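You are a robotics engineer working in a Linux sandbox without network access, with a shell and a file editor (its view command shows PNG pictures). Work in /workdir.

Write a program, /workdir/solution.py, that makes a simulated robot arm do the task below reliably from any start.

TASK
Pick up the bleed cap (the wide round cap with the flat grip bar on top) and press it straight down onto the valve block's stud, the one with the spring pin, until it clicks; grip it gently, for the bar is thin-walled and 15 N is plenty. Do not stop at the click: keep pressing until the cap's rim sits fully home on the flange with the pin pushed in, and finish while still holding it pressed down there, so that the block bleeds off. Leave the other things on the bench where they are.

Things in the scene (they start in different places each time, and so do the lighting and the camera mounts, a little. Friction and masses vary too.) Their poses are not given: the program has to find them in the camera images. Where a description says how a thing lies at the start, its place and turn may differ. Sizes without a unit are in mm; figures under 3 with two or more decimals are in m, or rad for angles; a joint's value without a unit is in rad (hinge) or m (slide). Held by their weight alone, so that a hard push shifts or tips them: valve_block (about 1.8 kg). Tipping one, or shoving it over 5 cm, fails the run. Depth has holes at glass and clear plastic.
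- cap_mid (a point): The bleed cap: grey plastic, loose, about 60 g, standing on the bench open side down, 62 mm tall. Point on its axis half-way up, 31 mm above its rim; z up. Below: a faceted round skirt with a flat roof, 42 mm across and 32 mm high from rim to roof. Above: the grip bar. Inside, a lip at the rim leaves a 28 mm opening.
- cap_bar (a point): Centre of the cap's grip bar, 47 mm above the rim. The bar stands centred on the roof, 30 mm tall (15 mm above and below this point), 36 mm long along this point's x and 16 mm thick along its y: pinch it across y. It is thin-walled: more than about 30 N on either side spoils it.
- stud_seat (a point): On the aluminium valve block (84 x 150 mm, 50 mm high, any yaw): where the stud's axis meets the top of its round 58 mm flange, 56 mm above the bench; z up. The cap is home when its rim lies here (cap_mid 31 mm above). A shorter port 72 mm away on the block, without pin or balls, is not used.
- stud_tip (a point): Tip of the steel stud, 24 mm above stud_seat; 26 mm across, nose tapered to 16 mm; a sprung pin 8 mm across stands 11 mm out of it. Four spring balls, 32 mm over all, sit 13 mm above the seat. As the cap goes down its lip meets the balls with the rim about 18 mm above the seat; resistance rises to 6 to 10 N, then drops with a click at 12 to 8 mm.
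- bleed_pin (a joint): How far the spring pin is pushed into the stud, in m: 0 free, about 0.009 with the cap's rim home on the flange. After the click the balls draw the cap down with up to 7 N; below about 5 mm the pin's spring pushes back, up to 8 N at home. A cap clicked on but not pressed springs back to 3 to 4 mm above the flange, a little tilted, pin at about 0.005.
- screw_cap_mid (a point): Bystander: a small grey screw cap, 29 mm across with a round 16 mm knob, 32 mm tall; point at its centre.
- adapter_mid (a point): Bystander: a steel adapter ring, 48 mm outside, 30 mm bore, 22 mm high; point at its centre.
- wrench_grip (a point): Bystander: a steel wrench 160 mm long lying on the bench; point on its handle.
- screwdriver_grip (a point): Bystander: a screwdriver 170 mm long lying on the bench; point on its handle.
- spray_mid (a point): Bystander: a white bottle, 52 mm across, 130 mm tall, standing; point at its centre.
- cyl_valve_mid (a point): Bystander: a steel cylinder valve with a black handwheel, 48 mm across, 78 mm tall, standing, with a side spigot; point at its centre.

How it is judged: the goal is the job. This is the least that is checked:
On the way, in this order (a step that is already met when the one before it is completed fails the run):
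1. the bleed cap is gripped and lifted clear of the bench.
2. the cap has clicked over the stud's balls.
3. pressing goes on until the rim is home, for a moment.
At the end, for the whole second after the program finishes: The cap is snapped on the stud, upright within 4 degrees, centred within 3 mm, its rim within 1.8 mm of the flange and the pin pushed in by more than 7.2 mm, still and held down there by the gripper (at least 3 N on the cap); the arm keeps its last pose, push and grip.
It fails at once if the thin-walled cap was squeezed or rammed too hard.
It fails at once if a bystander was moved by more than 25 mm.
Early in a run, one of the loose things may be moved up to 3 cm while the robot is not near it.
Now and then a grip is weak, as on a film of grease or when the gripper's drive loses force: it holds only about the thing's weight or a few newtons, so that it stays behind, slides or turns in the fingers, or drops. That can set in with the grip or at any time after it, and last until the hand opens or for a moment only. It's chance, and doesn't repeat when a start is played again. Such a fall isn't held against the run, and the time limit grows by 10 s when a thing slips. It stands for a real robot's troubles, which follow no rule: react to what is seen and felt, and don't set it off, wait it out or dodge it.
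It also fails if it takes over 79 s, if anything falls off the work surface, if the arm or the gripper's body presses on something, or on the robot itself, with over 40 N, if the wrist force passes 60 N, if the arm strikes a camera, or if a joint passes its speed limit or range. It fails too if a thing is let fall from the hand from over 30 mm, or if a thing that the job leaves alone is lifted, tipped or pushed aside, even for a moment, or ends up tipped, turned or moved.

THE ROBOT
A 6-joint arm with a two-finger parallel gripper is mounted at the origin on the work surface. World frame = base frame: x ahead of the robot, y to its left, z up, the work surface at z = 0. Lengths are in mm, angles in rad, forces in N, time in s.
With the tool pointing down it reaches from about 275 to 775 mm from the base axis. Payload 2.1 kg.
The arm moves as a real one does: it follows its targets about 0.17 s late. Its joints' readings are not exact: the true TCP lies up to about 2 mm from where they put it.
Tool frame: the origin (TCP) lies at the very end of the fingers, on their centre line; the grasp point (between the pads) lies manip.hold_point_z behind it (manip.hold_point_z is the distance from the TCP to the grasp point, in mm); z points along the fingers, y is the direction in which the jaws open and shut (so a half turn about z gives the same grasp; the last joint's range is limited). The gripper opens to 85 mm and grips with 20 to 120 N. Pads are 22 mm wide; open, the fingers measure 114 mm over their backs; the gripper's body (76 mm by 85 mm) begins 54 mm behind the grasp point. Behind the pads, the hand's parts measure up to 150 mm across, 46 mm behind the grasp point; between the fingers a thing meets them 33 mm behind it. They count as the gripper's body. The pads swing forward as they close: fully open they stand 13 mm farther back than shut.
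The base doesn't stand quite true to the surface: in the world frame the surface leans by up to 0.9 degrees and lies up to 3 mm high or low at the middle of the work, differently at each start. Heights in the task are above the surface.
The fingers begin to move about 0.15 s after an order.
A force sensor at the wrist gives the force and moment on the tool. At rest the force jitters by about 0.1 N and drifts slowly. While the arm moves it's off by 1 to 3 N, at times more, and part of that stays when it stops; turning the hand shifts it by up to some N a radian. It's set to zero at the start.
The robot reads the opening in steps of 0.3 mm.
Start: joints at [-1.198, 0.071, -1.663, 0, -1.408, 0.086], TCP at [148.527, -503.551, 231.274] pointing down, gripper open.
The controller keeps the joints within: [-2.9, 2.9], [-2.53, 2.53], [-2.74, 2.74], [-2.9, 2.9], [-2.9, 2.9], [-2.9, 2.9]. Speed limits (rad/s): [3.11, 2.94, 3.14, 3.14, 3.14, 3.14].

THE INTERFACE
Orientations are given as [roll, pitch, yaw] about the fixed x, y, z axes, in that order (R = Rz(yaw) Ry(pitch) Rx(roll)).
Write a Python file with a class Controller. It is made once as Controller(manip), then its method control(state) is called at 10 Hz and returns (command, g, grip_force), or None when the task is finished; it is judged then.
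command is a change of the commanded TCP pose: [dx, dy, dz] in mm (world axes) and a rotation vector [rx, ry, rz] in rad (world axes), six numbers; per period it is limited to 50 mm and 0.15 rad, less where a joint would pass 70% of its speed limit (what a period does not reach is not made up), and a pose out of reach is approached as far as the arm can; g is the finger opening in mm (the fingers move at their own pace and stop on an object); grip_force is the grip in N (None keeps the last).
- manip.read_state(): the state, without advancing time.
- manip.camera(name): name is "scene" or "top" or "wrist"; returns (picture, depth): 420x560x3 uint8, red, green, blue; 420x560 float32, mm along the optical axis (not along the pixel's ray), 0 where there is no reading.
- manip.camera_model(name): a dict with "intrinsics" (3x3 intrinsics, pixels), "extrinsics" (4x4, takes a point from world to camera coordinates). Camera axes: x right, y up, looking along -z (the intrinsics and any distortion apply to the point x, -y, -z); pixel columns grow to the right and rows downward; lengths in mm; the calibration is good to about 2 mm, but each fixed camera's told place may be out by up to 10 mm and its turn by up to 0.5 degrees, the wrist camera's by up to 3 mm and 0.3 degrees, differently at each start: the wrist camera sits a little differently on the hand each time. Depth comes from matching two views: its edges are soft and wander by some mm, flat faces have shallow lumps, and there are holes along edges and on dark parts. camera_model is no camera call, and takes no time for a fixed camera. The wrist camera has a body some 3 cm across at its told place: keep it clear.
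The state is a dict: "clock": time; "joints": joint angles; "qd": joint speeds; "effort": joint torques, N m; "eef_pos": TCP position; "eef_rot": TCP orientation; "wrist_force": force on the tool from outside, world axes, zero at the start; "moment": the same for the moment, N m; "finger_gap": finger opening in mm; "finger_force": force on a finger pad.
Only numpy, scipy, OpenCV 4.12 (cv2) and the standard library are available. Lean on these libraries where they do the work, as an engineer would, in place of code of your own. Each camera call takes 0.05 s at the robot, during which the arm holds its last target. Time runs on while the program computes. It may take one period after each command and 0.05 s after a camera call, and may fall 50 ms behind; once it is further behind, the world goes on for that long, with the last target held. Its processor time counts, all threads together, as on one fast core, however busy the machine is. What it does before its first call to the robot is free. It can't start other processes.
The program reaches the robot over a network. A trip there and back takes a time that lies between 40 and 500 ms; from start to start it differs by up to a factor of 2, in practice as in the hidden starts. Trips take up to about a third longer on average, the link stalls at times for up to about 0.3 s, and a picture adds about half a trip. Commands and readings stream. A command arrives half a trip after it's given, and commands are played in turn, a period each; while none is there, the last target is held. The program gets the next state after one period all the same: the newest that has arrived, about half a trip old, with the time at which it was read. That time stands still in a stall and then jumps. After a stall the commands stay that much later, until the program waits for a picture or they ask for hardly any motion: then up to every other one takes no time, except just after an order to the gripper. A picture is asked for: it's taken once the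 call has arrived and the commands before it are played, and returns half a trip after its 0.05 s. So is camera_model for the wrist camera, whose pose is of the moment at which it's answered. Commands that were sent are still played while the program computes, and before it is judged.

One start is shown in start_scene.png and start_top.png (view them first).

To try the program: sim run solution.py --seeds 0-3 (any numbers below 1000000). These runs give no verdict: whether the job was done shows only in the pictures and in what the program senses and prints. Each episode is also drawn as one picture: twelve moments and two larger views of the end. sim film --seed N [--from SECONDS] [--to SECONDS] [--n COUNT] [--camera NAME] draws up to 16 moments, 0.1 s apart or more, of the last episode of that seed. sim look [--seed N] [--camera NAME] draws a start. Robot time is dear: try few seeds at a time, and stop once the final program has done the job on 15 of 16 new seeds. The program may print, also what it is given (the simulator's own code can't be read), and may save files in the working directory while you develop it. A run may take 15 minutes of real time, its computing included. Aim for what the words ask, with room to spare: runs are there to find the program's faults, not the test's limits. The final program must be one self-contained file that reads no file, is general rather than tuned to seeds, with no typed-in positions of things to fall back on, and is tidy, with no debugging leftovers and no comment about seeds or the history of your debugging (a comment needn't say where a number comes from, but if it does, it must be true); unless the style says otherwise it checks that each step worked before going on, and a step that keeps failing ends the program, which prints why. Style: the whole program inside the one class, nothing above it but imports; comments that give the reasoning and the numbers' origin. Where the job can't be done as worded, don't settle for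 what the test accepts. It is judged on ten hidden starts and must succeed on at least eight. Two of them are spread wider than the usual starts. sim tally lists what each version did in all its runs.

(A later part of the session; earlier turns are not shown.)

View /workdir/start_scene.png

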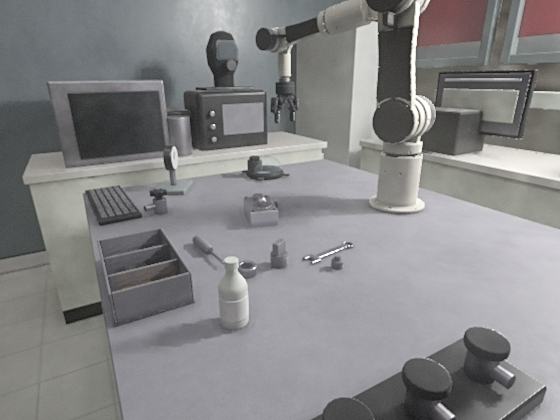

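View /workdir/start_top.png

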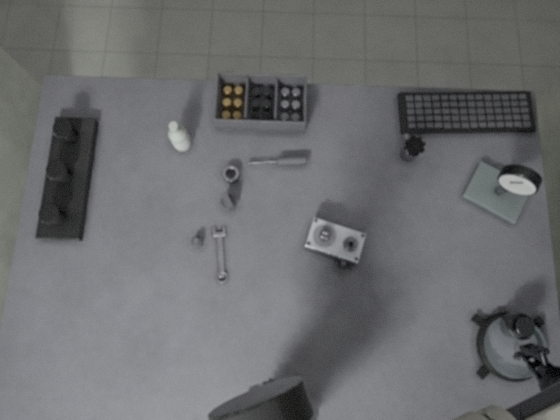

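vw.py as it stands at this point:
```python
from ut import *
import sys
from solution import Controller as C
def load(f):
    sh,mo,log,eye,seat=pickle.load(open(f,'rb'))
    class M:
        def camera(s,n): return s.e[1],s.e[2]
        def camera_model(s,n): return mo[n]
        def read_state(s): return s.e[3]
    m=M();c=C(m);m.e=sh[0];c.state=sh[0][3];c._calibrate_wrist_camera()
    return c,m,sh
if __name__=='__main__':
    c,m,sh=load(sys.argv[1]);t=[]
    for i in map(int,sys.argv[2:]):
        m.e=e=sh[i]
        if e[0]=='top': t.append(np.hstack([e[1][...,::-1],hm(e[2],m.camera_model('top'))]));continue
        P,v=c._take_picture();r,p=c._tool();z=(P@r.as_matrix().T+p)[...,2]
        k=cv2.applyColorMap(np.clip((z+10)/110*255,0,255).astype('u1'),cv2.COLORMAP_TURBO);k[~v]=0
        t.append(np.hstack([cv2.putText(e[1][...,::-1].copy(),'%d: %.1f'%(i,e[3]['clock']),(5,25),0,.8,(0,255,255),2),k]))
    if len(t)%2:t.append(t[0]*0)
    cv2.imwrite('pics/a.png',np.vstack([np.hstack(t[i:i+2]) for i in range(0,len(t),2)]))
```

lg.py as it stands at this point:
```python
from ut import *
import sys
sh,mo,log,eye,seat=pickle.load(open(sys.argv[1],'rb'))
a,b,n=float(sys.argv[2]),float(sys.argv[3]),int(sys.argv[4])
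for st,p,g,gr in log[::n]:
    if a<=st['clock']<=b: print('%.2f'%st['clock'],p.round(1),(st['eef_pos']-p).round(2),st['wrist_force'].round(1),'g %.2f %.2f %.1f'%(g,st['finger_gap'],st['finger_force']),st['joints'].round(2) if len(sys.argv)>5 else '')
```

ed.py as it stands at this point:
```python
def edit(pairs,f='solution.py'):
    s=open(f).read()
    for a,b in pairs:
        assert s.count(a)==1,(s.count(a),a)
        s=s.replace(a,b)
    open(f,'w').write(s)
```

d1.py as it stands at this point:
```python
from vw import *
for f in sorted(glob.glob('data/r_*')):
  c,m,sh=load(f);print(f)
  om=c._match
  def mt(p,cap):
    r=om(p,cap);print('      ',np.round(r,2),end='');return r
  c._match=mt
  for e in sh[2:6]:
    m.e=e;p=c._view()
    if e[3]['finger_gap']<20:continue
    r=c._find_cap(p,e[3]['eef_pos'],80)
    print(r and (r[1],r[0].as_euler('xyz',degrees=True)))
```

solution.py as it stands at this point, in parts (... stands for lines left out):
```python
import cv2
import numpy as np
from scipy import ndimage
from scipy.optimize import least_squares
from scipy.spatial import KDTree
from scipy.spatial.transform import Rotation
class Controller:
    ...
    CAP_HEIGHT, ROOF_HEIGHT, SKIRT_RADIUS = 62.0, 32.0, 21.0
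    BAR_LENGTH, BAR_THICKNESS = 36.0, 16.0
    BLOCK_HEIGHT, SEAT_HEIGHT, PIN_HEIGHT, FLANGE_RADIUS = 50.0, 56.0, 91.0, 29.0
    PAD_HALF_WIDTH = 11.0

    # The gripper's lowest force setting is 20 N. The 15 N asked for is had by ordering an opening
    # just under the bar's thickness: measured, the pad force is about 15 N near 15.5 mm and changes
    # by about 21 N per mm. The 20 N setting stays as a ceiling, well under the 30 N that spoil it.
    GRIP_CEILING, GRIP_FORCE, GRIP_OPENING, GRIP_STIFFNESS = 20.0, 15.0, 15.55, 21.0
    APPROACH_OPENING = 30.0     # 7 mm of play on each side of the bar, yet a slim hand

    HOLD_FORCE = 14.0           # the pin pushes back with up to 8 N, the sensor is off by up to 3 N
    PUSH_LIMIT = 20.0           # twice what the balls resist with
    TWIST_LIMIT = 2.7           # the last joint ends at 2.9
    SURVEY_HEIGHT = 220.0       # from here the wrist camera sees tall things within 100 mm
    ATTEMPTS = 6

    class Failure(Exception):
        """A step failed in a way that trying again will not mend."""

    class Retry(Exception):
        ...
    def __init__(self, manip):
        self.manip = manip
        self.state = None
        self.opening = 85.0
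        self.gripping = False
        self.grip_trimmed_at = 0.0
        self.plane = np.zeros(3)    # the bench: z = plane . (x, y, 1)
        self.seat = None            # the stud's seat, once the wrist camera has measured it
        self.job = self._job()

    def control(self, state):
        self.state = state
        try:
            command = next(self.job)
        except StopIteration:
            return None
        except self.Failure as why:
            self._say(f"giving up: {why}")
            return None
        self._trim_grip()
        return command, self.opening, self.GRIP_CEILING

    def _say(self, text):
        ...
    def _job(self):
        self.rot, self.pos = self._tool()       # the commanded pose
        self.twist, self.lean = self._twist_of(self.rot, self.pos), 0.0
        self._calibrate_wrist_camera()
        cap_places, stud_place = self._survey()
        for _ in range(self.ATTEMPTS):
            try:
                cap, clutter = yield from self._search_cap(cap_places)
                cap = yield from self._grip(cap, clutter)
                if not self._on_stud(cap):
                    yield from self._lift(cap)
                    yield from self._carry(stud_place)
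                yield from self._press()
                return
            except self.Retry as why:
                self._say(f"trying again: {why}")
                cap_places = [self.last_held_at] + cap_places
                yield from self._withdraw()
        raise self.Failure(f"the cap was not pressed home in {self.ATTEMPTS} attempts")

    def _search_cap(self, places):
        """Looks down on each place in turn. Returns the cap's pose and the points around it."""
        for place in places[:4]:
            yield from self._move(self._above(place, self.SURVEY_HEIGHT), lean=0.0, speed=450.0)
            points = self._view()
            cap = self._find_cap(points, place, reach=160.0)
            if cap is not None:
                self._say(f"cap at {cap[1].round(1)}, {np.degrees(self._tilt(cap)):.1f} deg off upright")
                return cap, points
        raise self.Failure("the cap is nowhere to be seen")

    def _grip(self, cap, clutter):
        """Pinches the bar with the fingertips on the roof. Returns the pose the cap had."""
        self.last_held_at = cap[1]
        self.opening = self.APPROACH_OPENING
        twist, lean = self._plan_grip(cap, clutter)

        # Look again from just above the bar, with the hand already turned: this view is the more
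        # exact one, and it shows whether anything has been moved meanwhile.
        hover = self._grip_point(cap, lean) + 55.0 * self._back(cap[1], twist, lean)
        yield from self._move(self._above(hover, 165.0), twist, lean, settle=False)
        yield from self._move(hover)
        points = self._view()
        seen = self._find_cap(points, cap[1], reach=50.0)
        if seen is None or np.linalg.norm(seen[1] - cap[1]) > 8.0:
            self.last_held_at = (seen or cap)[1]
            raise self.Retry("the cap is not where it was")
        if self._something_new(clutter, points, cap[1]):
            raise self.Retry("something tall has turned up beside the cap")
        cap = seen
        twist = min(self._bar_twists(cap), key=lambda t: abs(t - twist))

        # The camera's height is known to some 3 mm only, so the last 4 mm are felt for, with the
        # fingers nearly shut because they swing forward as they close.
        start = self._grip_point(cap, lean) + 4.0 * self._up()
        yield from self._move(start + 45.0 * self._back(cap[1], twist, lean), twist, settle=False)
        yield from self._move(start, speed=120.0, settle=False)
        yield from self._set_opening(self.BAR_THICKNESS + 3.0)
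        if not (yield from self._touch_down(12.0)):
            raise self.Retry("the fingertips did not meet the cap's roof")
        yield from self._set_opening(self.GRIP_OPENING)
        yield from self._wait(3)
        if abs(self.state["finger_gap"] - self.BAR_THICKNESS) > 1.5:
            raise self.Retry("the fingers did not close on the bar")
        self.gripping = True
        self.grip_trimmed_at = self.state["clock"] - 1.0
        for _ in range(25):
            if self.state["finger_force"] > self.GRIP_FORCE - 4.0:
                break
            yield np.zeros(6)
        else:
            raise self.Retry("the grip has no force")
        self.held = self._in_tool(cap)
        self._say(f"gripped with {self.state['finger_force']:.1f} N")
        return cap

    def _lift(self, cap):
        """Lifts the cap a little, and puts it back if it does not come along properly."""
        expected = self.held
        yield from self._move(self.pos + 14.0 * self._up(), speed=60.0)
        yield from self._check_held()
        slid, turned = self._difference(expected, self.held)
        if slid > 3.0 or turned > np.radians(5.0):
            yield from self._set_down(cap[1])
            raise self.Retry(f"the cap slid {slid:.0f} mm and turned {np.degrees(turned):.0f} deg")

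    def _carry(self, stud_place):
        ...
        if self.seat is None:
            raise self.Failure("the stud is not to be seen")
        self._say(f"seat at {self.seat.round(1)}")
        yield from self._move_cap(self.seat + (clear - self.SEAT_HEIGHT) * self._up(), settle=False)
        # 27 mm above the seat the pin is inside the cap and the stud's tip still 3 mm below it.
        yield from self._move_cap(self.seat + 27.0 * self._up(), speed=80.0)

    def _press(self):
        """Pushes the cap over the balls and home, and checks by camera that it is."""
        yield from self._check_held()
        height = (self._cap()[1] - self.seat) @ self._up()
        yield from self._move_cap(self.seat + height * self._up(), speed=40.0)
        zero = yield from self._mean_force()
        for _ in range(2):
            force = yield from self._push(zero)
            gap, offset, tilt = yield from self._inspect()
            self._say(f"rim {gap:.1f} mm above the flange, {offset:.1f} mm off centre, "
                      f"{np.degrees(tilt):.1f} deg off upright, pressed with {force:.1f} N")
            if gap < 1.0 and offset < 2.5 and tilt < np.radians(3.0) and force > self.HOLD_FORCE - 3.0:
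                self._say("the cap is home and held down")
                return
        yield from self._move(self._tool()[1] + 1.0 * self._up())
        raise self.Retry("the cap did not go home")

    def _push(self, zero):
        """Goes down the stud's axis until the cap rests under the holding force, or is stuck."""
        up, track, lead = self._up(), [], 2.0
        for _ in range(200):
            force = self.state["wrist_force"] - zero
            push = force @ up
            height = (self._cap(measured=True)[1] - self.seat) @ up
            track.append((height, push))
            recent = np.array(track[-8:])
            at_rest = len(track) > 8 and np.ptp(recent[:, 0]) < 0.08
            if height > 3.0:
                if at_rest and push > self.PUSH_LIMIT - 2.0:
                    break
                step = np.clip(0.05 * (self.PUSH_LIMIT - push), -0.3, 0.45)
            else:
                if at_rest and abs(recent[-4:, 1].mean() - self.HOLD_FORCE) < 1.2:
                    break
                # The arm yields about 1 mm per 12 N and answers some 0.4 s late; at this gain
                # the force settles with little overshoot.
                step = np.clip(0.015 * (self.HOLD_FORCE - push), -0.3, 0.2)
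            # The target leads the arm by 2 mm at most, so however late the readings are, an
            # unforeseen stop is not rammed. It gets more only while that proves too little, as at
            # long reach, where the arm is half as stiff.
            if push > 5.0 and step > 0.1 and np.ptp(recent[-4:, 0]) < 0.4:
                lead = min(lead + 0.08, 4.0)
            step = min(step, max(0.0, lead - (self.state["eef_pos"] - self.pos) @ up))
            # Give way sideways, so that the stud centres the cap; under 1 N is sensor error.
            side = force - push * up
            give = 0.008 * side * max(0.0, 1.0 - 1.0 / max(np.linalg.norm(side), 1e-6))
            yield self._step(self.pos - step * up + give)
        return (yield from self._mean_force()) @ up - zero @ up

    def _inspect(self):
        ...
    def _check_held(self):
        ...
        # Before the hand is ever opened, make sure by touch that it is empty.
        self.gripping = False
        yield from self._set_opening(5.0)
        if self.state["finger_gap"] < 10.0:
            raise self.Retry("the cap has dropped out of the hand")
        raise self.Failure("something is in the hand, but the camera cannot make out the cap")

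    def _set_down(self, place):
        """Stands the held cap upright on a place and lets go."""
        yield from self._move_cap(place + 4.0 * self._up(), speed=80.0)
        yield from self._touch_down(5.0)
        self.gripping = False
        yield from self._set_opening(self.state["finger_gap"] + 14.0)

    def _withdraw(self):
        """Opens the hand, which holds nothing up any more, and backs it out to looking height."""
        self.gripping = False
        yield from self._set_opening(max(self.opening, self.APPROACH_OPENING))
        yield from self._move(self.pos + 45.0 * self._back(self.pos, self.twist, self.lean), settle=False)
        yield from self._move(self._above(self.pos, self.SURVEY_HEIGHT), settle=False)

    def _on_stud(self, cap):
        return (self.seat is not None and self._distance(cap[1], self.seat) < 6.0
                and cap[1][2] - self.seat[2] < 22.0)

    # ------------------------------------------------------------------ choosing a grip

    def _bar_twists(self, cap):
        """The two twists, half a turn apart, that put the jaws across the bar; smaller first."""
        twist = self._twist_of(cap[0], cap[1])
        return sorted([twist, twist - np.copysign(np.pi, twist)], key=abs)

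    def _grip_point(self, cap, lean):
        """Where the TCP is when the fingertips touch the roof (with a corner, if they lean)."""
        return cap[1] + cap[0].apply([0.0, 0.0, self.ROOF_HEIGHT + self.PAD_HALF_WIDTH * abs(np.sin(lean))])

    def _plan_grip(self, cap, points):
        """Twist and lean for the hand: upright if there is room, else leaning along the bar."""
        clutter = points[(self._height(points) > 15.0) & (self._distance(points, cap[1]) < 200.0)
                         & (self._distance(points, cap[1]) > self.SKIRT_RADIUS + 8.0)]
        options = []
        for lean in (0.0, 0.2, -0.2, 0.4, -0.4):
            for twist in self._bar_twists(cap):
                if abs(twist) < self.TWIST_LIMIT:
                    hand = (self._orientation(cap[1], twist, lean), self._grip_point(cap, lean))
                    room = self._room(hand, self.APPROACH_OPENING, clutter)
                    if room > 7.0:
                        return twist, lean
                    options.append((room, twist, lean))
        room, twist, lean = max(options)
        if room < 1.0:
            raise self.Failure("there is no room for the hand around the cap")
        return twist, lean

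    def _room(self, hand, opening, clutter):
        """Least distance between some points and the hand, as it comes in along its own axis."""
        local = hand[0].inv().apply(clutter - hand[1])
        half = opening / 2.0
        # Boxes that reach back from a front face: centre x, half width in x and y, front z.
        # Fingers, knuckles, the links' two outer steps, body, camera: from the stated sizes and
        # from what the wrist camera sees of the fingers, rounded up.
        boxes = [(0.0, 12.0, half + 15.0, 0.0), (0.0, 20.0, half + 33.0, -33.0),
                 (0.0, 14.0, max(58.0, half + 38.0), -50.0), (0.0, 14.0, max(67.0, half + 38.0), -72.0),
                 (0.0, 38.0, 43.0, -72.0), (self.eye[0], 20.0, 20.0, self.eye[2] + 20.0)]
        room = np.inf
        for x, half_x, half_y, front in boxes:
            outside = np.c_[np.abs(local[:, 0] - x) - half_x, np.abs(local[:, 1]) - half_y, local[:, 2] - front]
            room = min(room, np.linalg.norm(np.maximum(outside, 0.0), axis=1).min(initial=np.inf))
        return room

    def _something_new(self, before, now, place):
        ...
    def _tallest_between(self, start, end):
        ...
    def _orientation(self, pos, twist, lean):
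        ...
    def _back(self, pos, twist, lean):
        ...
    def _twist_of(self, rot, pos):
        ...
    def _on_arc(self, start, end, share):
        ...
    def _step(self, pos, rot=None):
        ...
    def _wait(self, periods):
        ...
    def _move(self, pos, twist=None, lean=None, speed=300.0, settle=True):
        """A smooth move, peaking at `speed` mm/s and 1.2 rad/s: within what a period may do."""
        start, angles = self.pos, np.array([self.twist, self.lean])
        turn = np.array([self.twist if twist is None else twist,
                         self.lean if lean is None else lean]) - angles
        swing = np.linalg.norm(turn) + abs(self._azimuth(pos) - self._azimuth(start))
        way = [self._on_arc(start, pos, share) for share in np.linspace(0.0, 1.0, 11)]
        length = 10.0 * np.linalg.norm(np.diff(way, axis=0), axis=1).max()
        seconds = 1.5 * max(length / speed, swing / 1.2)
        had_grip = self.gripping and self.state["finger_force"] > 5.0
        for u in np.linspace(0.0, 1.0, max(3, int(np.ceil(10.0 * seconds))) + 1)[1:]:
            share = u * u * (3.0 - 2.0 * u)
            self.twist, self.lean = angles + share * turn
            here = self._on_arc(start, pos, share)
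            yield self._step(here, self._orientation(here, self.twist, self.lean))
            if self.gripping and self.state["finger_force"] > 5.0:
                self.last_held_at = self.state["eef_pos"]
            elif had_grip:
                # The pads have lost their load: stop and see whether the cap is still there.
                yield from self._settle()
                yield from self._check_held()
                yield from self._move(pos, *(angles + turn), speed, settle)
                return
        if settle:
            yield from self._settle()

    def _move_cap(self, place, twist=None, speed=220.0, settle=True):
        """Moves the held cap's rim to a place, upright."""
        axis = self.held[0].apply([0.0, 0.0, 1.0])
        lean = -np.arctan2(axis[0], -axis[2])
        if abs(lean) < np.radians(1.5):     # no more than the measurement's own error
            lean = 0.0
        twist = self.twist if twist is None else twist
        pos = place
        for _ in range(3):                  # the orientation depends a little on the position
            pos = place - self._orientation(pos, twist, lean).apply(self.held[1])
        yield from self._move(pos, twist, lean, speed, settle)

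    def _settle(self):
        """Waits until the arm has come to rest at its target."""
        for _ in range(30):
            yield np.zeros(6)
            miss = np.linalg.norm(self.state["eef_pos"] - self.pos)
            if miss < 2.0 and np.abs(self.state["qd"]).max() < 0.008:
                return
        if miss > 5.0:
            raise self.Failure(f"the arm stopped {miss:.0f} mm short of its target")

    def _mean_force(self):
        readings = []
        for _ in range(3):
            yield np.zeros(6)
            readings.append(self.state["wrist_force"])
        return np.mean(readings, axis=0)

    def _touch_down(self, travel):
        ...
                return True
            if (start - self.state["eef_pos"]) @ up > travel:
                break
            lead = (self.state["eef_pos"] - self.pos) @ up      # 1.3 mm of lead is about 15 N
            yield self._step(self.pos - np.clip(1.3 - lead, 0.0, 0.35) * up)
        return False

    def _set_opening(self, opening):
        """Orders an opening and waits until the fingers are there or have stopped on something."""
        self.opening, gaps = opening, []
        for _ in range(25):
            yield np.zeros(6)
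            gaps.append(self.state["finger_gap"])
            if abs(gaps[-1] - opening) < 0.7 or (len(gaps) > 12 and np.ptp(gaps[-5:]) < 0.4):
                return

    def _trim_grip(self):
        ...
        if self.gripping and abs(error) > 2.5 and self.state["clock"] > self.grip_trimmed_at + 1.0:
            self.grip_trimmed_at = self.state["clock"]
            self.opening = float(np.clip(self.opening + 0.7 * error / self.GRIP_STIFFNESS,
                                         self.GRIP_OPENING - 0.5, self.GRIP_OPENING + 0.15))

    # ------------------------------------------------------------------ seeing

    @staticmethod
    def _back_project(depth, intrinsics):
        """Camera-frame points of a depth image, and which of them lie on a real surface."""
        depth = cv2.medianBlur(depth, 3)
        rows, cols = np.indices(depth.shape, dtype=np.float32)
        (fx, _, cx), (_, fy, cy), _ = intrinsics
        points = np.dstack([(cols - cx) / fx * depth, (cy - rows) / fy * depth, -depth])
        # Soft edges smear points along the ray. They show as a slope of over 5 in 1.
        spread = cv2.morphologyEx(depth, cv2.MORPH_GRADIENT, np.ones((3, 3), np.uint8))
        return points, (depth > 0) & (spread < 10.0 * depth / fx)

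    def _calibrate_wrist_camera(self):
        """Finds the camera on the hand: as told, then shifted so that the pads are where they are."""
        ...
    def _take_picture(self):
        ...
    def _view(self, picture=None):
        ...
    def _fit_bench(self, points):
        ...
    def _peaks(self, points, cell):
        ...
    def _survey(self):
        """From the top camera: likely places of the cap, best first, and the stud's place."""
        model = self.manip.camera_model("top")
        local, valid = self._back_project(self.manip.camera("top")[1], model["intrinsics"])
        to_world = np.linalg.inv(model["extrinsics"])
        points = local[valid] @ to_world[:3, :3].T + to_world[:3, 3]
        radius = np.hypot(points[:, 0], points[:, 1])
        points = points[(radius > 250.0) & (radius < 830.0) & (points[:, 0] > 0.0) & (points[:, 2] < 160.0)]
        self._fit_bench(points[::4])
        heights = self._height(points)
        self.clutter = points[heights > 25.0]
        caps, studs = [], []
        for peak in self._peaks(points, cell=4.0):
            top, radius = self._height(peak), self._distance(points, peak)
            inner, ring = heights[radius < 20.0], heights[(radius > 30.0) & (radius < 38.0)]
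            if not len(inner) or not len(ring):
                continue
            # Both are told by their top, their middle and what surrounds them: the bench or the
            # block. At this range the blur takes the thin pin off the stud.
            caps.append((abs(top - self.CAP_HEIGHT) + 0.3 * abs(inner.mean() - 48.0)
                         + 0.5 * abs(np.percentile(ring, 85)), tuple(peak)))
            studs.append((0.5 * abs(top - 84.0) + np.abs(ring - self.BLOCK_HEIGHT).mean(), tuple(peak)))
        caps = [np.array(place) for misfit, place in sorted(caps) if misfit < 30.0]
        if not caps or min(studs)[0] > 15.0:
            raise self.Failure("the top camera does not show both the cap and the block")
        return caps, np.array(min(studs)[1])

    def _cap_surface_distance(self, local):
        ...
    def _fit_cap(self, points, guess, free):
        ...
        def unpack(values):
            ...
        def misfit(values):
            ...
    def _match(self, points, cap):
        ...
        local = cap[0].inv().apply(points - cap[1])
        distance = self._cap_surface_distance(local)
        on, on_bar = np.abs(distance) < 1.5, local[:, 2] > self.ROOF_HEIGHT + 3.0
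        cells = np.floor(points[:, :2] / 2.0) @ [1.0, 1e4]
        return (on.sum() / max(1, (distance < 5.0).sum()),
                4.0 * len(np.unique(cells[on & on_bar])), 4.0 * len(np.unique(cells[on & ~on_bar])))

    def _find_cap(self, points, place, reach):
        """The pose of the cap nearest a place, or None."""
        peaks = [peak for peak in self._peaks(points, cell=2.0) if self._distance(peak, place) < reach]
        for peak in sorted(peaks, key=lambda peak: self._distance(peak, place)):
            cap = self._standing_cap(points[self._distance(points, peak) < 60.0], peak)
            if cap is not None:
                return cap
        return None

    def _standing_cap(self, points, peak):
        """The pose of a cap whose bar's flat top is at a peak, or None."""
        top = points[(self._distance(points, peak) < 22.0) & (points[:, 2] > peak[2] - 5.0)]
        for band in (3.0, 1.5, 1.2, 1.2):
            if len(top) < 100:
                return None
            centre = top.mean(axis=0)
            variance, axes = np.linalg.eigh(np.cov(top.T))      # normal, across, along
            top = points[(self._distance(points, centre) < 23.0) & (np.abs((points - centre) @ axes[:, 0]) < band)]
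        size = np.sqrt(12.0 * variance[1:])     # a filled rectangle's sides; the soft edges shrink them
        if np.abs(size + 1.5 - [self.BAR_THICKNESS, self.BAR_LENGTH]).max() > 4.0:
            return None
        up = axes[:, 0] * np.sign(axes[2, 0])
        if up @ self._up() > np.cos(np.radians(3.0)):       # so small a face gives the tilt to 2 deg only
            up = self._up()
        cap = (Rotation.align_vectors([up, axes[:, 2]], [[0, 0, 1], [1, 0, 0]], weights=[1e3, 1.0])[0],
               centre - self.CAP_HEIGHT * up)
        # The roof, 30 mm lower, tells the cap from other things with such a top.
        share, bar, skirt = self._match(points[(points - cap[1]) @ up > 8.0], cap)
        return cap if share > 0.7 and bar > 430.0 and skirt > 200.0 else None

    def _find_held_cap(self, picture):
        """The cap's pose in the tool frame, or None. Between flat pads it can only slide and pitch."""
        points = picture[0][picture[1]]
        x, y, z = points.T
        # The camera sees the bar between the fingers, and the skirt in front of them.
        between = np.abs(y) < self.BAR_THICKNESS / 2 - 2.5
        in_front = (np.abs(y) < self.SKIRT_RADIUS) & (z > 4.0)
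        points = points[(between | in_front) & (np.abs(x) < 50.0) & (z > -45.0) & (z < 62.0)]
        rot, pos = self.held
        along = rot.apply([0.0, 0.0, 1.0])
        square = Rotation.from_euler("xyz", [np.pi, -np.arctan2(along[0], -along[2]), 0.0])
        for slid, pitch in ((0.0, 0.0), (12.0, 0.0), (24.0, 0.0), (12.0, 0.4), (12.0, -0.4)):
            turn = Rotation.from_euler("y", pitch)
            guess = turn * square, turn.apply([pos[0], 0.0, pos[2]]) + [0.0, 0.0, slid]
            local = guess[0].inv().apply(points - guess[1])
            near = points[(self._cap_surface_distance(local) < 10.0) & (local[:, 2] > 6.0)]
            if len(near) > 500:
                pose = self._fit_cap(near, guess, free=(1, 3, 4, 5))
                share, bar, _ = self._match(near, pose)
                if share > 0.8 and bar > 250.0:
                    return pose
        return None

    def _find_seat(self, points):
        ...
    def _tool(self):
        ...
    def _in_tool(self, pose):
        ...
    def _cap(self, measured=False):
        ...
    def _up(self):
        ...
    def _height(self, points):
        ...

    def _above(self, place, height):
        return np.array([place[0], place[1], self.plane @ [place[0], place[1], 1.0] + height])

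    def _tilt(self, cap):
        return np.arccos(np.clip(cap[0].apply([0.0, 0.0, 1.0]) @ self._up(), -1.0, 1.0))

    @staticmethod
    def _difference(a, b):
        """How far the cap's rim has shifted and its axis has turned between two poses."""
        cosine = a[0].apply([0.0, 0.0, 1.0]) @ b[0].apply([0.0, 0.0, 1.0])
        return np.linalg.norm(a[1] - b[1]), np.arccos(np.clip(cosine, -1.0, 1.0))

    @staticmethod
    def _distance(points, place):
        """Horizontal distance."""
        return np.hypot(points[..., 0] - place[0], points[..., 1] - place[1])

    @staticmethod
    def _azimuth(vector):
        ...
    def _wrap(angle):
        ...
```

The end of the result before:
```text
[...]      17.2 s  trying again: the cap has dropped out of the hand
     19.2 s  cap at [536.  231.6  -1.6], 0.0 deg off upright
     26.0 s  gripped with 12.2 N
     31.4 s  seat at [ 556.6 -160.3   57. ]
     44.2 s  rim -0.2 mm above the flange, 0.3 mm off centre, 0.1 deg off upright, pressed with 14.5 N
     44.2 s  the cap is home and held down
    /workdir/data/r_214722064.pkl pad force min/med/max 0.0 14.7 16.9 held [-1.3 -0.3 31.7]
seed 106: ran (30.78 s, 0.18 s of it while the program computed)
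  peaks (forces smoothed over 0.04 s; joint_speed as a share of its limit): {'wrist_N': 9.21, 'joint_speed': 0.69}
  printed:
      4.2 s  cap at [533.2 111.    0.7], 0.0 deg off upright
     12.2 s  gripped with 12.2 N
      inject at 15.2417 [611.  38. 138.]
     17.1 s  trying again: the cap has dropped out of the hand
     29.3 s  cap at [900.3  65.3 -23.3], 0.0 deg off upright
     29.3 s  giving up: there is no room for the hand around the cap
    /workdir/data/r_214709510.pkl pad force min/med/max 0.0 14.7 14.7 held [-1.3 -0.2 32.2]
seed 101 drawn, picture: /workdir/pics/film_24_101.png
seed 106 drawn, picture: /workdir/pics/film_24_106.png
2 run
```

```bash
cd /workdir; python3 vw.py data/r_214709510.pkl 7 8 9 10;  python3 lg.py data/r_214709510.pkl 17 39 6 j
```

View /workdir/pics/a.png

View /workdir/pics/film_24_106.png

```text
17.54 [674.8 -42.8 149.4] [  0.15  -0.06 -11.26] [-0.   0.1  0.2] g 30.00 29.82 0.0 [-0.    0.55 -1.26  0.01 -1.31  1.29]
18.15 [665.5 -29.8 220.5] [  9.72 -13.49 -35.89] [-0.2 -0.5  0.1] g 30.00 30.15 0.0 [-0.    0.52 -1.21  0.01 -1.4   1.29]
18.75 [638.5   6.4 220.7] [ 2.93 -2.83  2.84] [-0.5  2.1  1. ] g 30.00 30.15 0.0 [ 0.07  0.4  -1.3   0.01 -1.43  1.29]
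19.77 [560.5  82.5 220.8] [ 75.69 -73.89  -0.53] [ 0.6 -2.  -0.1] g 30.00 30.15 0.0 [ 0.08  0.39 -1.32  0.01 -1.43  1.3 ]
20.38 [531.3 104.2 220.9] [ 3.28 -1.24  2.62] [-0.1  0.2 -0.1] g 30.00 30.15 0.0 [ 0.27  0.12 -1.63  0.01 -1.38  1.31]
21.23 [624.9 133.8 222. ] [-90.28 -28.87   0.05] [-0.6  0.2 -0.1] g 30.00 30.15 0.0 [ 0.27  0.12 -1.63  0.01 -1.38  1.31]
21.82 [794.9 196.8 224.2] [-87.08 -34.11   2.5 ] [ 0.1  1.7 -1.7] g 30.00 30.15 0.0 [ 0.28  0.67 -0.92  0.01 -1.53  1.29]
22.42 [794.9 196.8 224.2] [-3.56 -1.75 -1.64] [ 0.3 -0.4  0.5] g 30.00 30.15 0.0 [ 0.29  1.18 -0.14  0.01 -1.81  1.29]
23.02 [794.9 196.8 224.2] [-3.43 -1.66  1.1 ] [-0.4  0.  -0.1] g 30.00 30.15 0.0 [ 0.29  1.18 -0.13  0.01 -1.81  1.29]
23.62 [794.9 196.8 224.2] [-3.43 -1.68  0.8 ] [-0.4 -0.1 -0. ] g 30.00 30.15 0.0 [ 0.29  1.18 -0.13  0.01 -1.81  1.29]
24.22 [794.9 196.8 224.2] [-3.44 -1.7   0.78] [-0.6 -0.1  0.1] g 30.00 30.15 0.0 [ 0.29  1.18 -0.13  0.01 -1.81  1.29]
24.82 [794.9 196.8 224.2] [-3.43 -1.71  0.79] [-0.3 -0.3  0.1] g 30.00 30.15 0.0 [ 0.29  1.18 -0.13  0.01 -1.81  1.29]
25.73 [791.8  13.7 221.8] [  2.24 144.48   0.38] [-1.6  2.6 -0.8] g 30.00 30.15 0.0 [ 0.25  1.11 -0.26  0.01 -1.76  1.29]
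26.33 [786.6 -19.3 221.3] [-2.7   1.44  1.62] [-0.9 -1.1 -0.4] g 30.00 30.15 0.0 [ 0.03  0.93 -0.55  0.01 -1.65  1.28]
26.93 [786.6 -19.3 221.3] [-3.42 -1.38  0.7 ] [-0.2 -0.1  0. ] g 30.00 30.15 0.0 [ 0.03  0.92 -0.56  0.01 -1.65  1.28]
27.54 [786.6 -19.3 221.3] [-3.44 -1.66  0.79] [-0.1  0.2  0.4] g 30.00 30.15 0.0 [ 0.03  0.92 -0.56  0.01 -1.65  1.28]
28.14 [786.6 -19.3 221.3] [-3.44 -1.67  0.79] [-0.1  0.3  0.1] g 30.00 30.15 0.0 [ 0.03  0.92 -0.56  0.01 -1.65  1.28]
28.73 [786.6 -19.3 221.3] [-3.44 -1.68  0.79] [-0.   0.4  0.3] g 30.00 30.15 0.0 [ 0.03  0.92 -0.56  0.01 -1.65  1.28]
```

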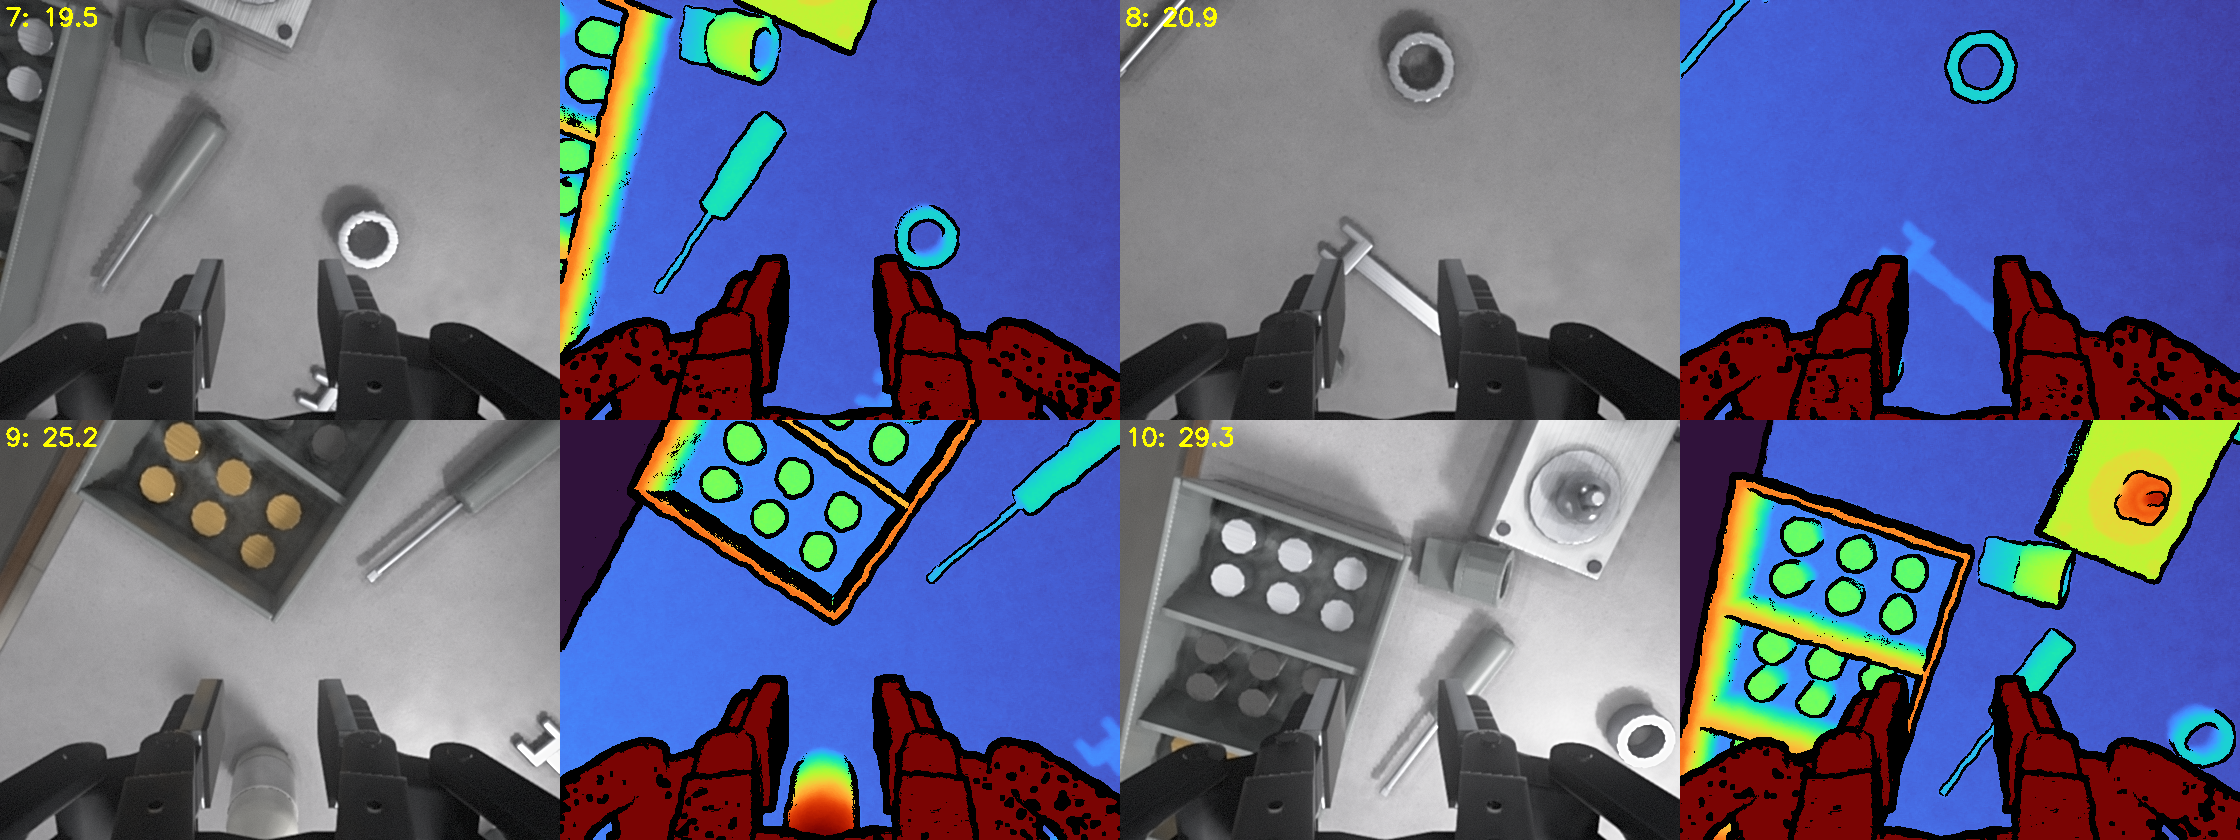

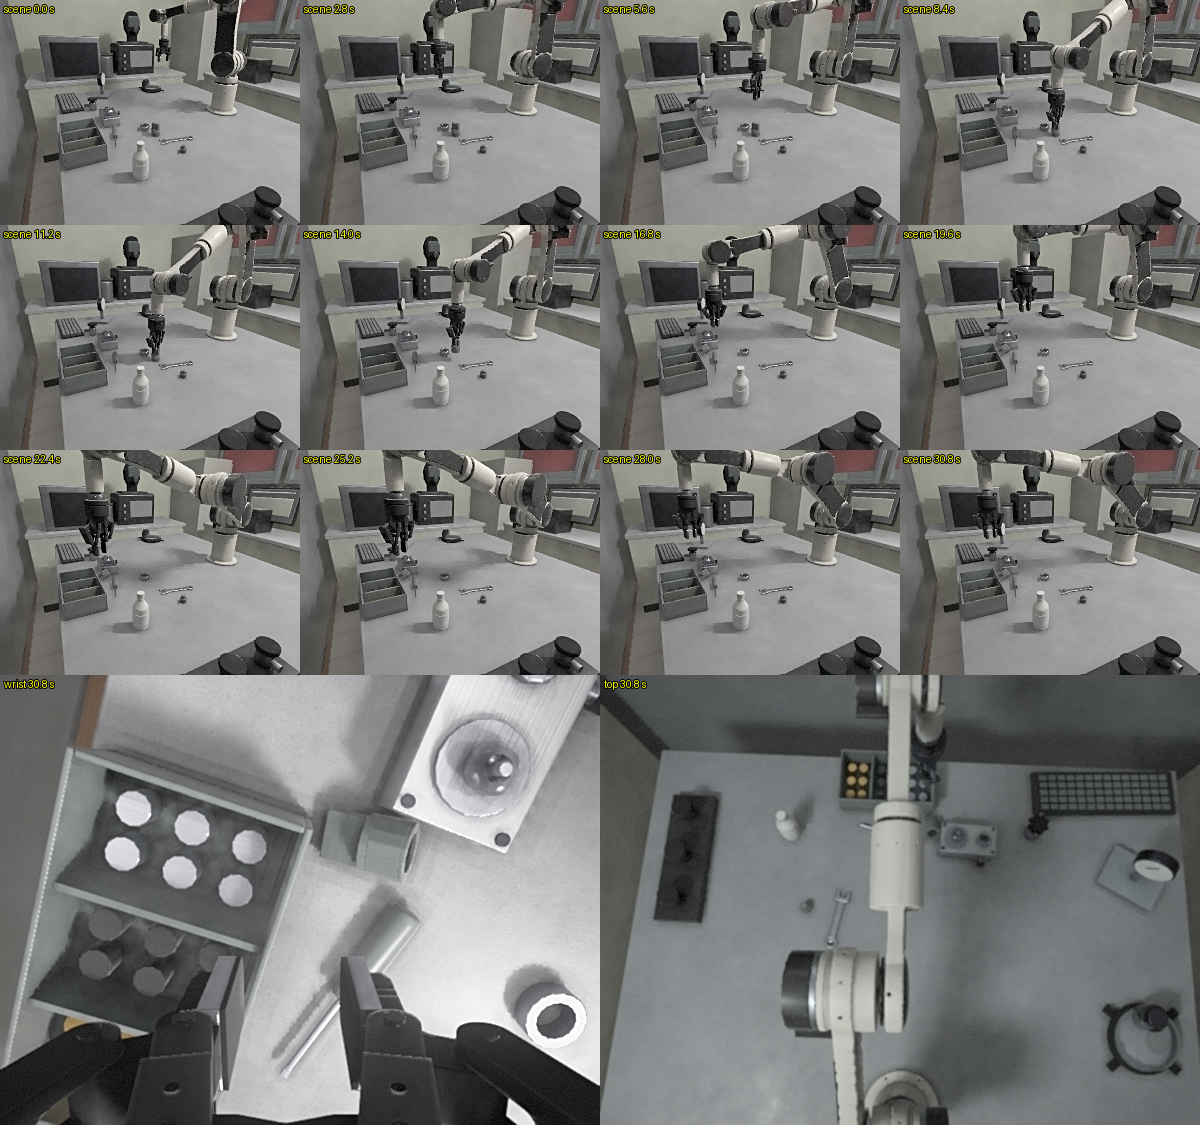

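```bash
cd /workdir; python3 - <<'E'
from ed import edit
s=open('solution.py').read()
def between(s,a,b,new):
    i=s.index(a);j=s.index(b,i);return s[:i]+new+s[j:]
s=between(s,"        cap_places, stud_place = self._survey()","    def _grip(",'''        places, stud_place = self._survey()
        for _ in range(self.ATTEMPTS):
            try:
                cap, clutter = yield from self._search_cap(places)
                if self._tilt(cap) > np.pi / 4.0:
                    yield from self._right(cap, clutter)
                    raise self.Retry("the cap was lying on its side")
                cap = yield from self._grip(cap, clutter)
                if not self._on_stud(cap):
                    yield from self._lift(cap)
                    yield from self._carry(stud_place)
                yield from self._press()
                return
            except self.Retry as why:
                self._say(f"trying again: {why}")
                # Wherever the cap has got to, it is below the hand or has rolled on from there.
                places = [self.pos + offset for offset in
                          ([0, 0, 0], [0, -180, 0], [160, 0, 0], [-160, 0, 0], [0, 180, 0], [0, 360, 0])]
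                yield from self._withdraw()
        raise self.Failure(f"the cap was not pressed home in {self.ATTEMPTS} attempts")

    def _search_cap(self, places):
        """Looks down on each place in turn. Returns the cap's pose and the points around it."""
        self.opening = self.WIDE_OPEN       # which takes the fingers out of the picture's middle
        for place in places:
            for _ in range(2):
                radius = np.hypot(place[0], place[1])
                place = place * np.clip(radius, 300.0, 750.0) / radius
                yield from self._move(self._above(place, self.SURVEY_HEIGHT), lean=0.0, speed=450.0)
                points = self._view()
                cap = self._standing_cap(points, place) or self._lying_cap(points, place)
                if cap is None or self._distance(cap[1], place) < 50.0:
                    break
                place = cap[1]              # centre it, so that what stands around it is seen too
            if cap is not None:
                self._say(f"cap at {np.rint(cap[1]).astype(int)}, {np.degrees(self._tilt(cap)):.0f} deg off upright")
                return cap, points
        raise self.Failure("the cap is nowhere to be seen")

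''')
s=between(s,"    def _press(","    def _push(",'''    def _press(self):
        """Pushes the cap over the balls and home, and checks by camera that it is."""
        zero = yield from self._line_up()
        for _ in range(3):
            force = yield from self._push(zero)
            gap, offset, tilt = yield from self._inspect()
            self._say(f"rim {gap:.1f} mm above the flange, {offset:.1f} mm off centre, "
                      f"{np.degrees(tilt):.1f} deg off upright, pressed with {force:.1f} N")
            if gap < 1.0 and offset < 2.5 and tilt < np.radians(3.0) and force > self.HOLD_FORCE - 3.0:
                self._say("the cap is home and held down")
                return
            if gap > 14.0:      # it has not passed the balls: take it off and aim afresh
                yield from self._carry(self.seat)
                zero = yield from self._line_up()
        yield from self._move(self._tool()[1] + 1.0 * self._up())
        raise self.Retry("the cap did not go home")

    def _line_up(self):
        """Centres the cap as it now sits in the hand. Returns the force sensor's reading at rest."""
        yield from self._check_held()
        height = (self._cap()[1] - self.seat) @ self._up()
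        yield from self._move_cap(self.seat + height * self._up(), speed=40.0)
        return (yield from self._mean_force())

''')
s=between(s,"    def _set_down(","    def _withdraw(",'''    def _set_down(self):
        """Lowers the cap, held some 4 mm above its place, until it rests there, and lets go."""
        yield from self._touch_down(7.0)
        self.gripping = False
        yield from self._set_opening(self.state["finger_gap"] + 16.0)

''')
s=s.replace('''    # ------------------------------------------------------------------ choosing a grip
''','''    # ------------------------------------------------------------------ a cap that has fallen over

    def _right(self, cap, points):
        """Takes a lying cap by its skirt, leaning one way, and stands it up by leaning the other.

        Leaning that far is safe only across the arm's plane: along it the wrist runs out of reach
        or into its singularity. A cap that lies otherwise, or hemmed in, is first just laid down
        crosswise in a free spot.
        """
        axis = cap[0].apply([0.0, 0.0, 1.0])
        skirt = cap[1] + 18.0 * axis
        others = points[(self._height(points) > 4.0)
                        & (self._cap_surface_distance(cap[0].inv().apply(points - cap[1])) > 5.0)][::3]
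        clutter = np.vstack([others, self.clutter[self._distance(self.clutter, skirt) > 100.0]])
        heading = self._wrap(self._azimuth(axis) - self._azimuth(skirt))
        # Leaning 1 rad keeps the hand off the bench. The last 0.2 rad the cap falls by itself.
        options = [(twist, 0.0, 0.0) for twist in self._half_turns(heading)]
        if abs(abs(heading) - np.pi / 2.0) < 0.6 and 380.0 < np.hypot(skirt[0], skirt[1]) < 700.0:
            options.insert(0, (heading, self._tilt(cap) - 1.2, -1.0))
        opening = 2.0 * self.SKIRT_RADIUS + 14.0
        for twist, lean, final_lean in options:
            back = self._back(skirt, twist, lean)
            grip = skirt - 12.0 * back
            hand = self._orientation(skirt, twist, lean), grip
            if abs(twist) < self.TWIST_LIMIT and self._room(hand, opening, clutter) > 2.0:
                break
        else:
            raise self.Failure("the cap has fallen where the hand cannot get at it")
        twist = self._twist_of(hand[0], grip)
        held = hand[0].inv() * cap[0], hand[0].inv().apply(cap[1] - grip)
        spot, final_twist = self._free_spot(skirt, points, clutter, twist)

        self.opening = opening
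        yield from self._move(self._above(grip + 60.0 * back, 190.0), twist, lean, settle=False)
        yield from self._move(grip + 60.0 * back, settle=False)
        yield from self._move(grip, speed=120.0)
        yield from self._set_opening(2.0 * self.SKIRT_RADIUS - 2.0, tolerance=2.5)
        yield from self._wait(3)
        if self.state["finger_force"] < 5.0:
            raise self.Retry("the fingers did not close on the fallen cap")
        final = self._orientation(spot, final_twist, final_lean)
        sag = -self._lowest((final * held[0], final.apply(held[1])))
        yield from self._move(self._above(self.pos, 190.0), settle=False)
        yield from self._move(self._above(spot, 190.0), final_twist, final_lean, settle=False)
        yield from self._move(self._above(spot, sag + 4.0), speed=220.0)
        yield from self._set_down()

    def _free_spot(self, place, points, clutter, twist):
        """The nearest bare piece of bench with room for the leaning hand, and the twist there."""
        bench = KDTree(points[np.abs(self._height(points)) < 3.0][::10, :2])
        things = KDTree(clutter[:, :2])
        steps = np.arange(-240.0, 241.0, 30.0)
        spots = [self._above(place + [dx, dy, 0.0], 12.0) for dx in steps for dy in steps]
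        for spot in sorted(spots, key=lambda spot: self._distance(spot, place)):
            seen = bench.query(spot[:2])[0] < 5.0 or self._distance(spot, place) < 40.0
            if seen and 400.0 < np.hypot(spot[0], spot[1]) < 660.0 and things.query(spot[:2])[0] > 50.0:
                for final in np.copysign(np.pi / 2.0, twist) * np.array([1.0, -1.0]):
                    hands = [(self._orientation(spot, final, lean), spot) for lean in (-1.0, 0.0, 0.8)]
                    if all(self._room(hand, 60.0, clutter[::4]) > 6.0 for hand in hands):
                        return spot, final
        raise self.Failure("there is no free spot in which to stand the cap up")

    def _lowest(self, cap):
        """The z of the cap's lowest point."""
        x, y, z = cap[0].as_matrix()[2]
        skirt = min(0.0, self.ROOF_HEIGHT * z) - self.SKIRT_RADIUS * np.hypot(x, y)
        bar = self.CAP_HEIGHT * z - (self.BAR_LENGTH * abs(x) + self.BAR_THICKNESS * abs(y)) / 2.0
        return cap[1][2] + min(skirt, bar)

    # ------------------------------------------------------------------ choosing a grip
''')
s=between(s,"    def _bar_twists(","    def _grip_point",'''    @staticmethod
    def _half_turns(twist):
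        """The two twists, half a turn apart, that give the same grasp; the smaller first."""
        return sorted([twist, twist - np.copysign(np.pi, twist)], key=abs)

''')
s=s.replace("self._bar_twists(cap)","self._half_turns(self._twist_of(*cap))")
s=between(s,"    def _find_cap(",'''        top = points[(self._distance(points, peak) < 22.0)''','''    def _standing_cap(self, points, place):
        """The pose of the standing cap nearest a place, or None."""
        for peak in sorted(self._peaks(points, cell=2.0), key=lambda peak: self._distance(peak, place)):
            if self._height(peak) > self.CAP_HEIGHT - 4.0:
                cap = self._cap_below(points[self._distance(points, peak) < 60.0], peak)
                if cap is not None:
                    return cap
        return None

    def _cap_below(self, points, peak):
        """The pose of a cap whose bar's flat top is at a peak, or None."""
''')
s=s.replace('''    def _find_held_cap(''','''    def _lying_cap(self, points, place):
        """The pose of a cap on its side: height templates give the guesses, the shape fit decides."""
        cell, size, middle = 3.0, 161, 12
        corner = place[:2] - cell * size / 2.0
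        cells = np.floor((points[:, :2] - corner) / cell).astype(int)
        inside = ((cells >= 0) & (cells < size)).all(axis=1)
        relief = np.zeros((size, size), np.float32)
        np.maximum.at(relief, tuple(cells[inside].T), self._height(points[inside]))
        relief = ndimage.grey_closing(relief, size=3)
        span = cell * np.arange(-middle, middle + 1)
        voxels = np.stack(np.meshgrid(span, span, np.arange(0.0, 56.0, 2.0), indexing="ij"), axis=-1)
        guesses = []
        # It rests on its skirt, tipped onto the bar's flat side (by atan(13 / 30)) or on an edge.
        for roll, dip in ((np.pi / 2, 0.41), (np.pi / 2, 0.0), (0.0, 0.1), (0.8, 0.1), (-0.8, 0.1)):
            rot = Rotation.from_euler("zy", [roll, np.pi / 2.0 + dip])
            pos = np.array([-self.CAP_HEIGHT / 2.0, 0.0, -self._lowest((rot, np.zeros(3)))])
            solid = self._cap_surface_distance(rot.inv().apply(voxels.reshape(-1, 3) - pos)) < 0.0
            shape = (solid.reshape(voxels.shape[:3]) * voxels[..., 2]).max(axis=2).astype(np.float32)
            for heading in range(0, 360, 15):
                template = ndimage.rotate(shape, heading, reshape=False, order=0)
                mask = ndimage.binary_erosion(template > 0).astype(np.float32)
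                misfit, _, (j, i), _ = cv2.minMaxLoc(cv2.matchTemplate(relief, template, cv2.TM_SQDIFF, mask=mask))
                turn = Rotation.from_euler("z", heading, degrees=True)
                centre = self._above(corner + cell * (np.array([i, j]) + middle + 0.5), 0.0)
                guesses.append((misfit / mask.sum(), turn * rot, centre + turn.apply(pos)))
        raised = points[self._height(points) > 8.0]
        for _, *cap in sorted(guesses, key=lambda guess: guess[0])[:5]:
            near = raised[self._cap_surface_distance(cap[0].inv().apply(raised - cap[1])) < 6.0]
            if len(near) > 500:
                cap = self._fit_cap(near, cap, free=range(6))
                share, bar, skirt = self._match(raised, cap)
                if share > 0.7 and bar > 250.0 and skirt > 800.0:
                    return cap
        return None

    def _find_held_cap(''')
s=between(s,"    @staticmethod\n    def _difference","    @staticmethod\n    def _distance",'''    @staticmethod
    def _upright_lean(held):
        """The lean of the hand at which a cap held like this is upright."""
        axis = held[0].apply([0.0, 0.0, 1.0])
        return -np.arctan2(axis[0], -axis[2])

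''')
open('solution.py','w').write(s)
edit([
("""    APPROACH_OPENING = 30.0 ""","""    WIDE_OPEN = 85.0
    APPROACH_OPENING = 30.0 """),
("self.opening = 85.0","self.opening = self.WIDE_OPEN"),
("SURVEY_HEIGHT = 220.0 ","SURVEY_HEIGHT = 240.0 "),
("""        self.last_held_at = cap[1]
        self.opening""","        self.opening"),
("""        seen = self._find_cap(points, cap[1], reach=50.0)
""","""        seen = self._standing_cap(points, cap[1])
"""),
("""            self.last_held_at = (seen or cap)[1]
""",""),
("""        slid, turned = self._difference(expected, self.held)
        if slid > 3.0 or turned > np.radians(5.0):
            yield from self._set_down(cap[1])
""","""        slid = self.held[1][2] - expected[1][2]
        turned = abs(self._upright_lean(self.held) - self._upright_lean(expected))
        if slid > 3.0 or turned > np.radians(5.0):
            yield from self._move_cap(cap[1] + 4.0 * self._up(), speed=80.0)
            yield from self._set_down()
"""),
("""            if self.gripping and self.state["finger_force"] > 5.0:
                self.last_held_at = self.state["eef_pos"]
            elif had_grip:
                # The pads have lost their load: stop and see whether the cap is still there.
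""","""            closed_up = self.state["finger_gap"] < self.BAR_THICKNESS - 0.5
            if self.gripping and self.state["finger_force"] < 5.0 and (had_grip or closed_up):
                # The pads have lost their load: stop and see whether the cap is still there.
"""),
("""        axis = self.held[0].apply([0.0, 0.0, 1.0])
        lean = -np.arctan2(axis[0], -axis[2])
""","""        lean = self._upright_lean(self.held)
"""),
("""    def _move_cap(self, place, twist=None, speed=220.0, settle=True):""","""    def _move_cap(self, place, speed=220.0, settle=True):"""),
("""        twist = self.twist if twist is None else twist
        pos = place
""","""        pos = place
"""),
("""self._orientation(pos, twist, lean).apply(self.held[1])
        yield from self._move(pos, twist, lean, speed, settle)""","""self._orientation(pos, self.twist, lean).apply(self.held[1])
        yield from self._move(pos, self.twist, lean, speed, settle)"""),
("""        rot, pos = self.held
        along = rot.apply([0.0, 0.0, 1.0])
        square = Rotation.from_euler("xyz", [np.pi, -np.arctan2(along[0], -along[2]), 0.0])
""","""        pos = self.held[1]
        square = Rotation.from_euler("xyz", [np.pi, self._upright_lean(self.held), 0.0])
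"""),
("def _set_opening(self, opening):","def _set_opening(self, opening, tolerance=0.7):"),
("abs(gaps[-1] - opening) < 0.7","abs(gaps[-1] - opening) < tolerance"),
("""        # Fingers, knuckles, the links' two outer steps, body, camera: from the stated sizes and
        # from what the wrist camera sees of the fingers, rounded up.""","""        # Fingers, knuckles, the links' two outer steps, body, camera, forearm's end: from the
        # stated sizes and from the pictures, rounded up."""),
("(self.eye[0], 20.0, 20.0, self.eye[2] + 20.0)]","(self.eye[0], 20.0, 20.0, self.eye[2] + 20.0),\n                 (0.0, 55.0, 55.0, -160.0)]"),
("(radius < 830.0)","(radius < 800.0)"),
("for misfit, place in sorted(caps) if misfit < 30.0]","for misfit, place in sorted(caps)[:4] if misfit < 30.0]"),
("""        \"\"\"Waits until the arm has come to rest at its target.\"\"\"
        for _ in range(30):
            yield np.zeros(6)
            miss = np.linalg.norm(self.state["eef_pos"] - self.pos)
            if miss < 2.0 and np.abs(self.state["qd"]).max() < 0.008:
                return
        if miss > 5.0:
            raise self.Failure(f"the arm stopped {miss:.0f} mm short of its target")
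""","""        \"\"\"Waits until the arm has come to rest at its target.\"\"\"
        for _ in range(3):
            for _ in range(20):
                yield np.zeros(6)
                miss = np.linalg.norm(self.state["eef_pos"] - self.pos)
                if miss < 2.0 and np.abs(self.state["qd"]).max() < 0.008:
                    return
            if miss > 45.0 or np.linalg.norm(self.state["wrist_force"]) > 10.0:
                break
            # Nothing is in the way, so a step was cut short by a joint's speed: order the rest.
            target = self.pos, self.rot
            self.rot, self.pos = self._tool()
            yield self._step(*target)
        if miss > 5.0:
            raise self.Failure(f"the arm stopped {miss:.0f} mm short of its target")
"""),
])
E
cat > d1.py <<'E'
from vw import *
import time
c,m,sh=load('data/r_214709510.pkl')
om=c._match
def mt(p,cap):
    r=om(p,cap);print('      ',np.round(r,2),cap[1]);return r
c._match=mt
for i in (7,8,9,10):
    m.e=sh[i];p=c._view();t=time.process_time();print(i,c._standing_cap(p,m.e[3]['eef_pos']));r=c._lying_cap(p,m.e[3]['eef_pos']);print(r and (r[1],r[0].as_matrix()[:,2],np.degrees(c._tilt(r)),c._lowest(r)),time.process_time()-t)
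E
OMP_NUM_THREADS=1 python3 d1.py
```

```text
7 None
       [   0.87  796.   1488.  ] [713.323 -53.241  32.622]
(array([713.323, -53.241,  32.622]), array([ 0.915,  0.119, -0.385]), np.float64(113.29214550914153), np.float64(0.9147580170927547)) 0.32974556699999996
8 None
       [  0.59 188.   624.  ] [543.017  23.061   7.268]
       [  0.61 180.   672.  ] [566.666  44.831   7.117]
       [  0.58 168.   636.  ] [544.905  46.871   6.372]
       [  0.6 180.  656. ] [566.528  23.984   7.114]
       [  0.59 192.   620.  ] [546.152  20.72    6.88 ]
None 0.37897525600000015
9 None
       [  0.72 572.   716.  ] [693.116   6.004   4.597]
       [  0.76 592.   720.  ] [709.775  62.614   4.204]
       [  0.7 280.  440. ] [894.379 127.22   15.147]
       [  0.72 580.   712.  ] [693.21    6.335   4.614]
       [  0.76 596.   716.  ] [709.909  62.102   4.127]
None 0.5506954020000001
10 None
       [   0.98  856.   1364.  ] [714.274 -52.737  31.942]
(array([714.274, -52.737,  31.942]), array([ 0.913,  0.152, -0.379]), np.float64(112.91009701769951), np.float64(0.3859235169156108)) 0.3869647089999999
```

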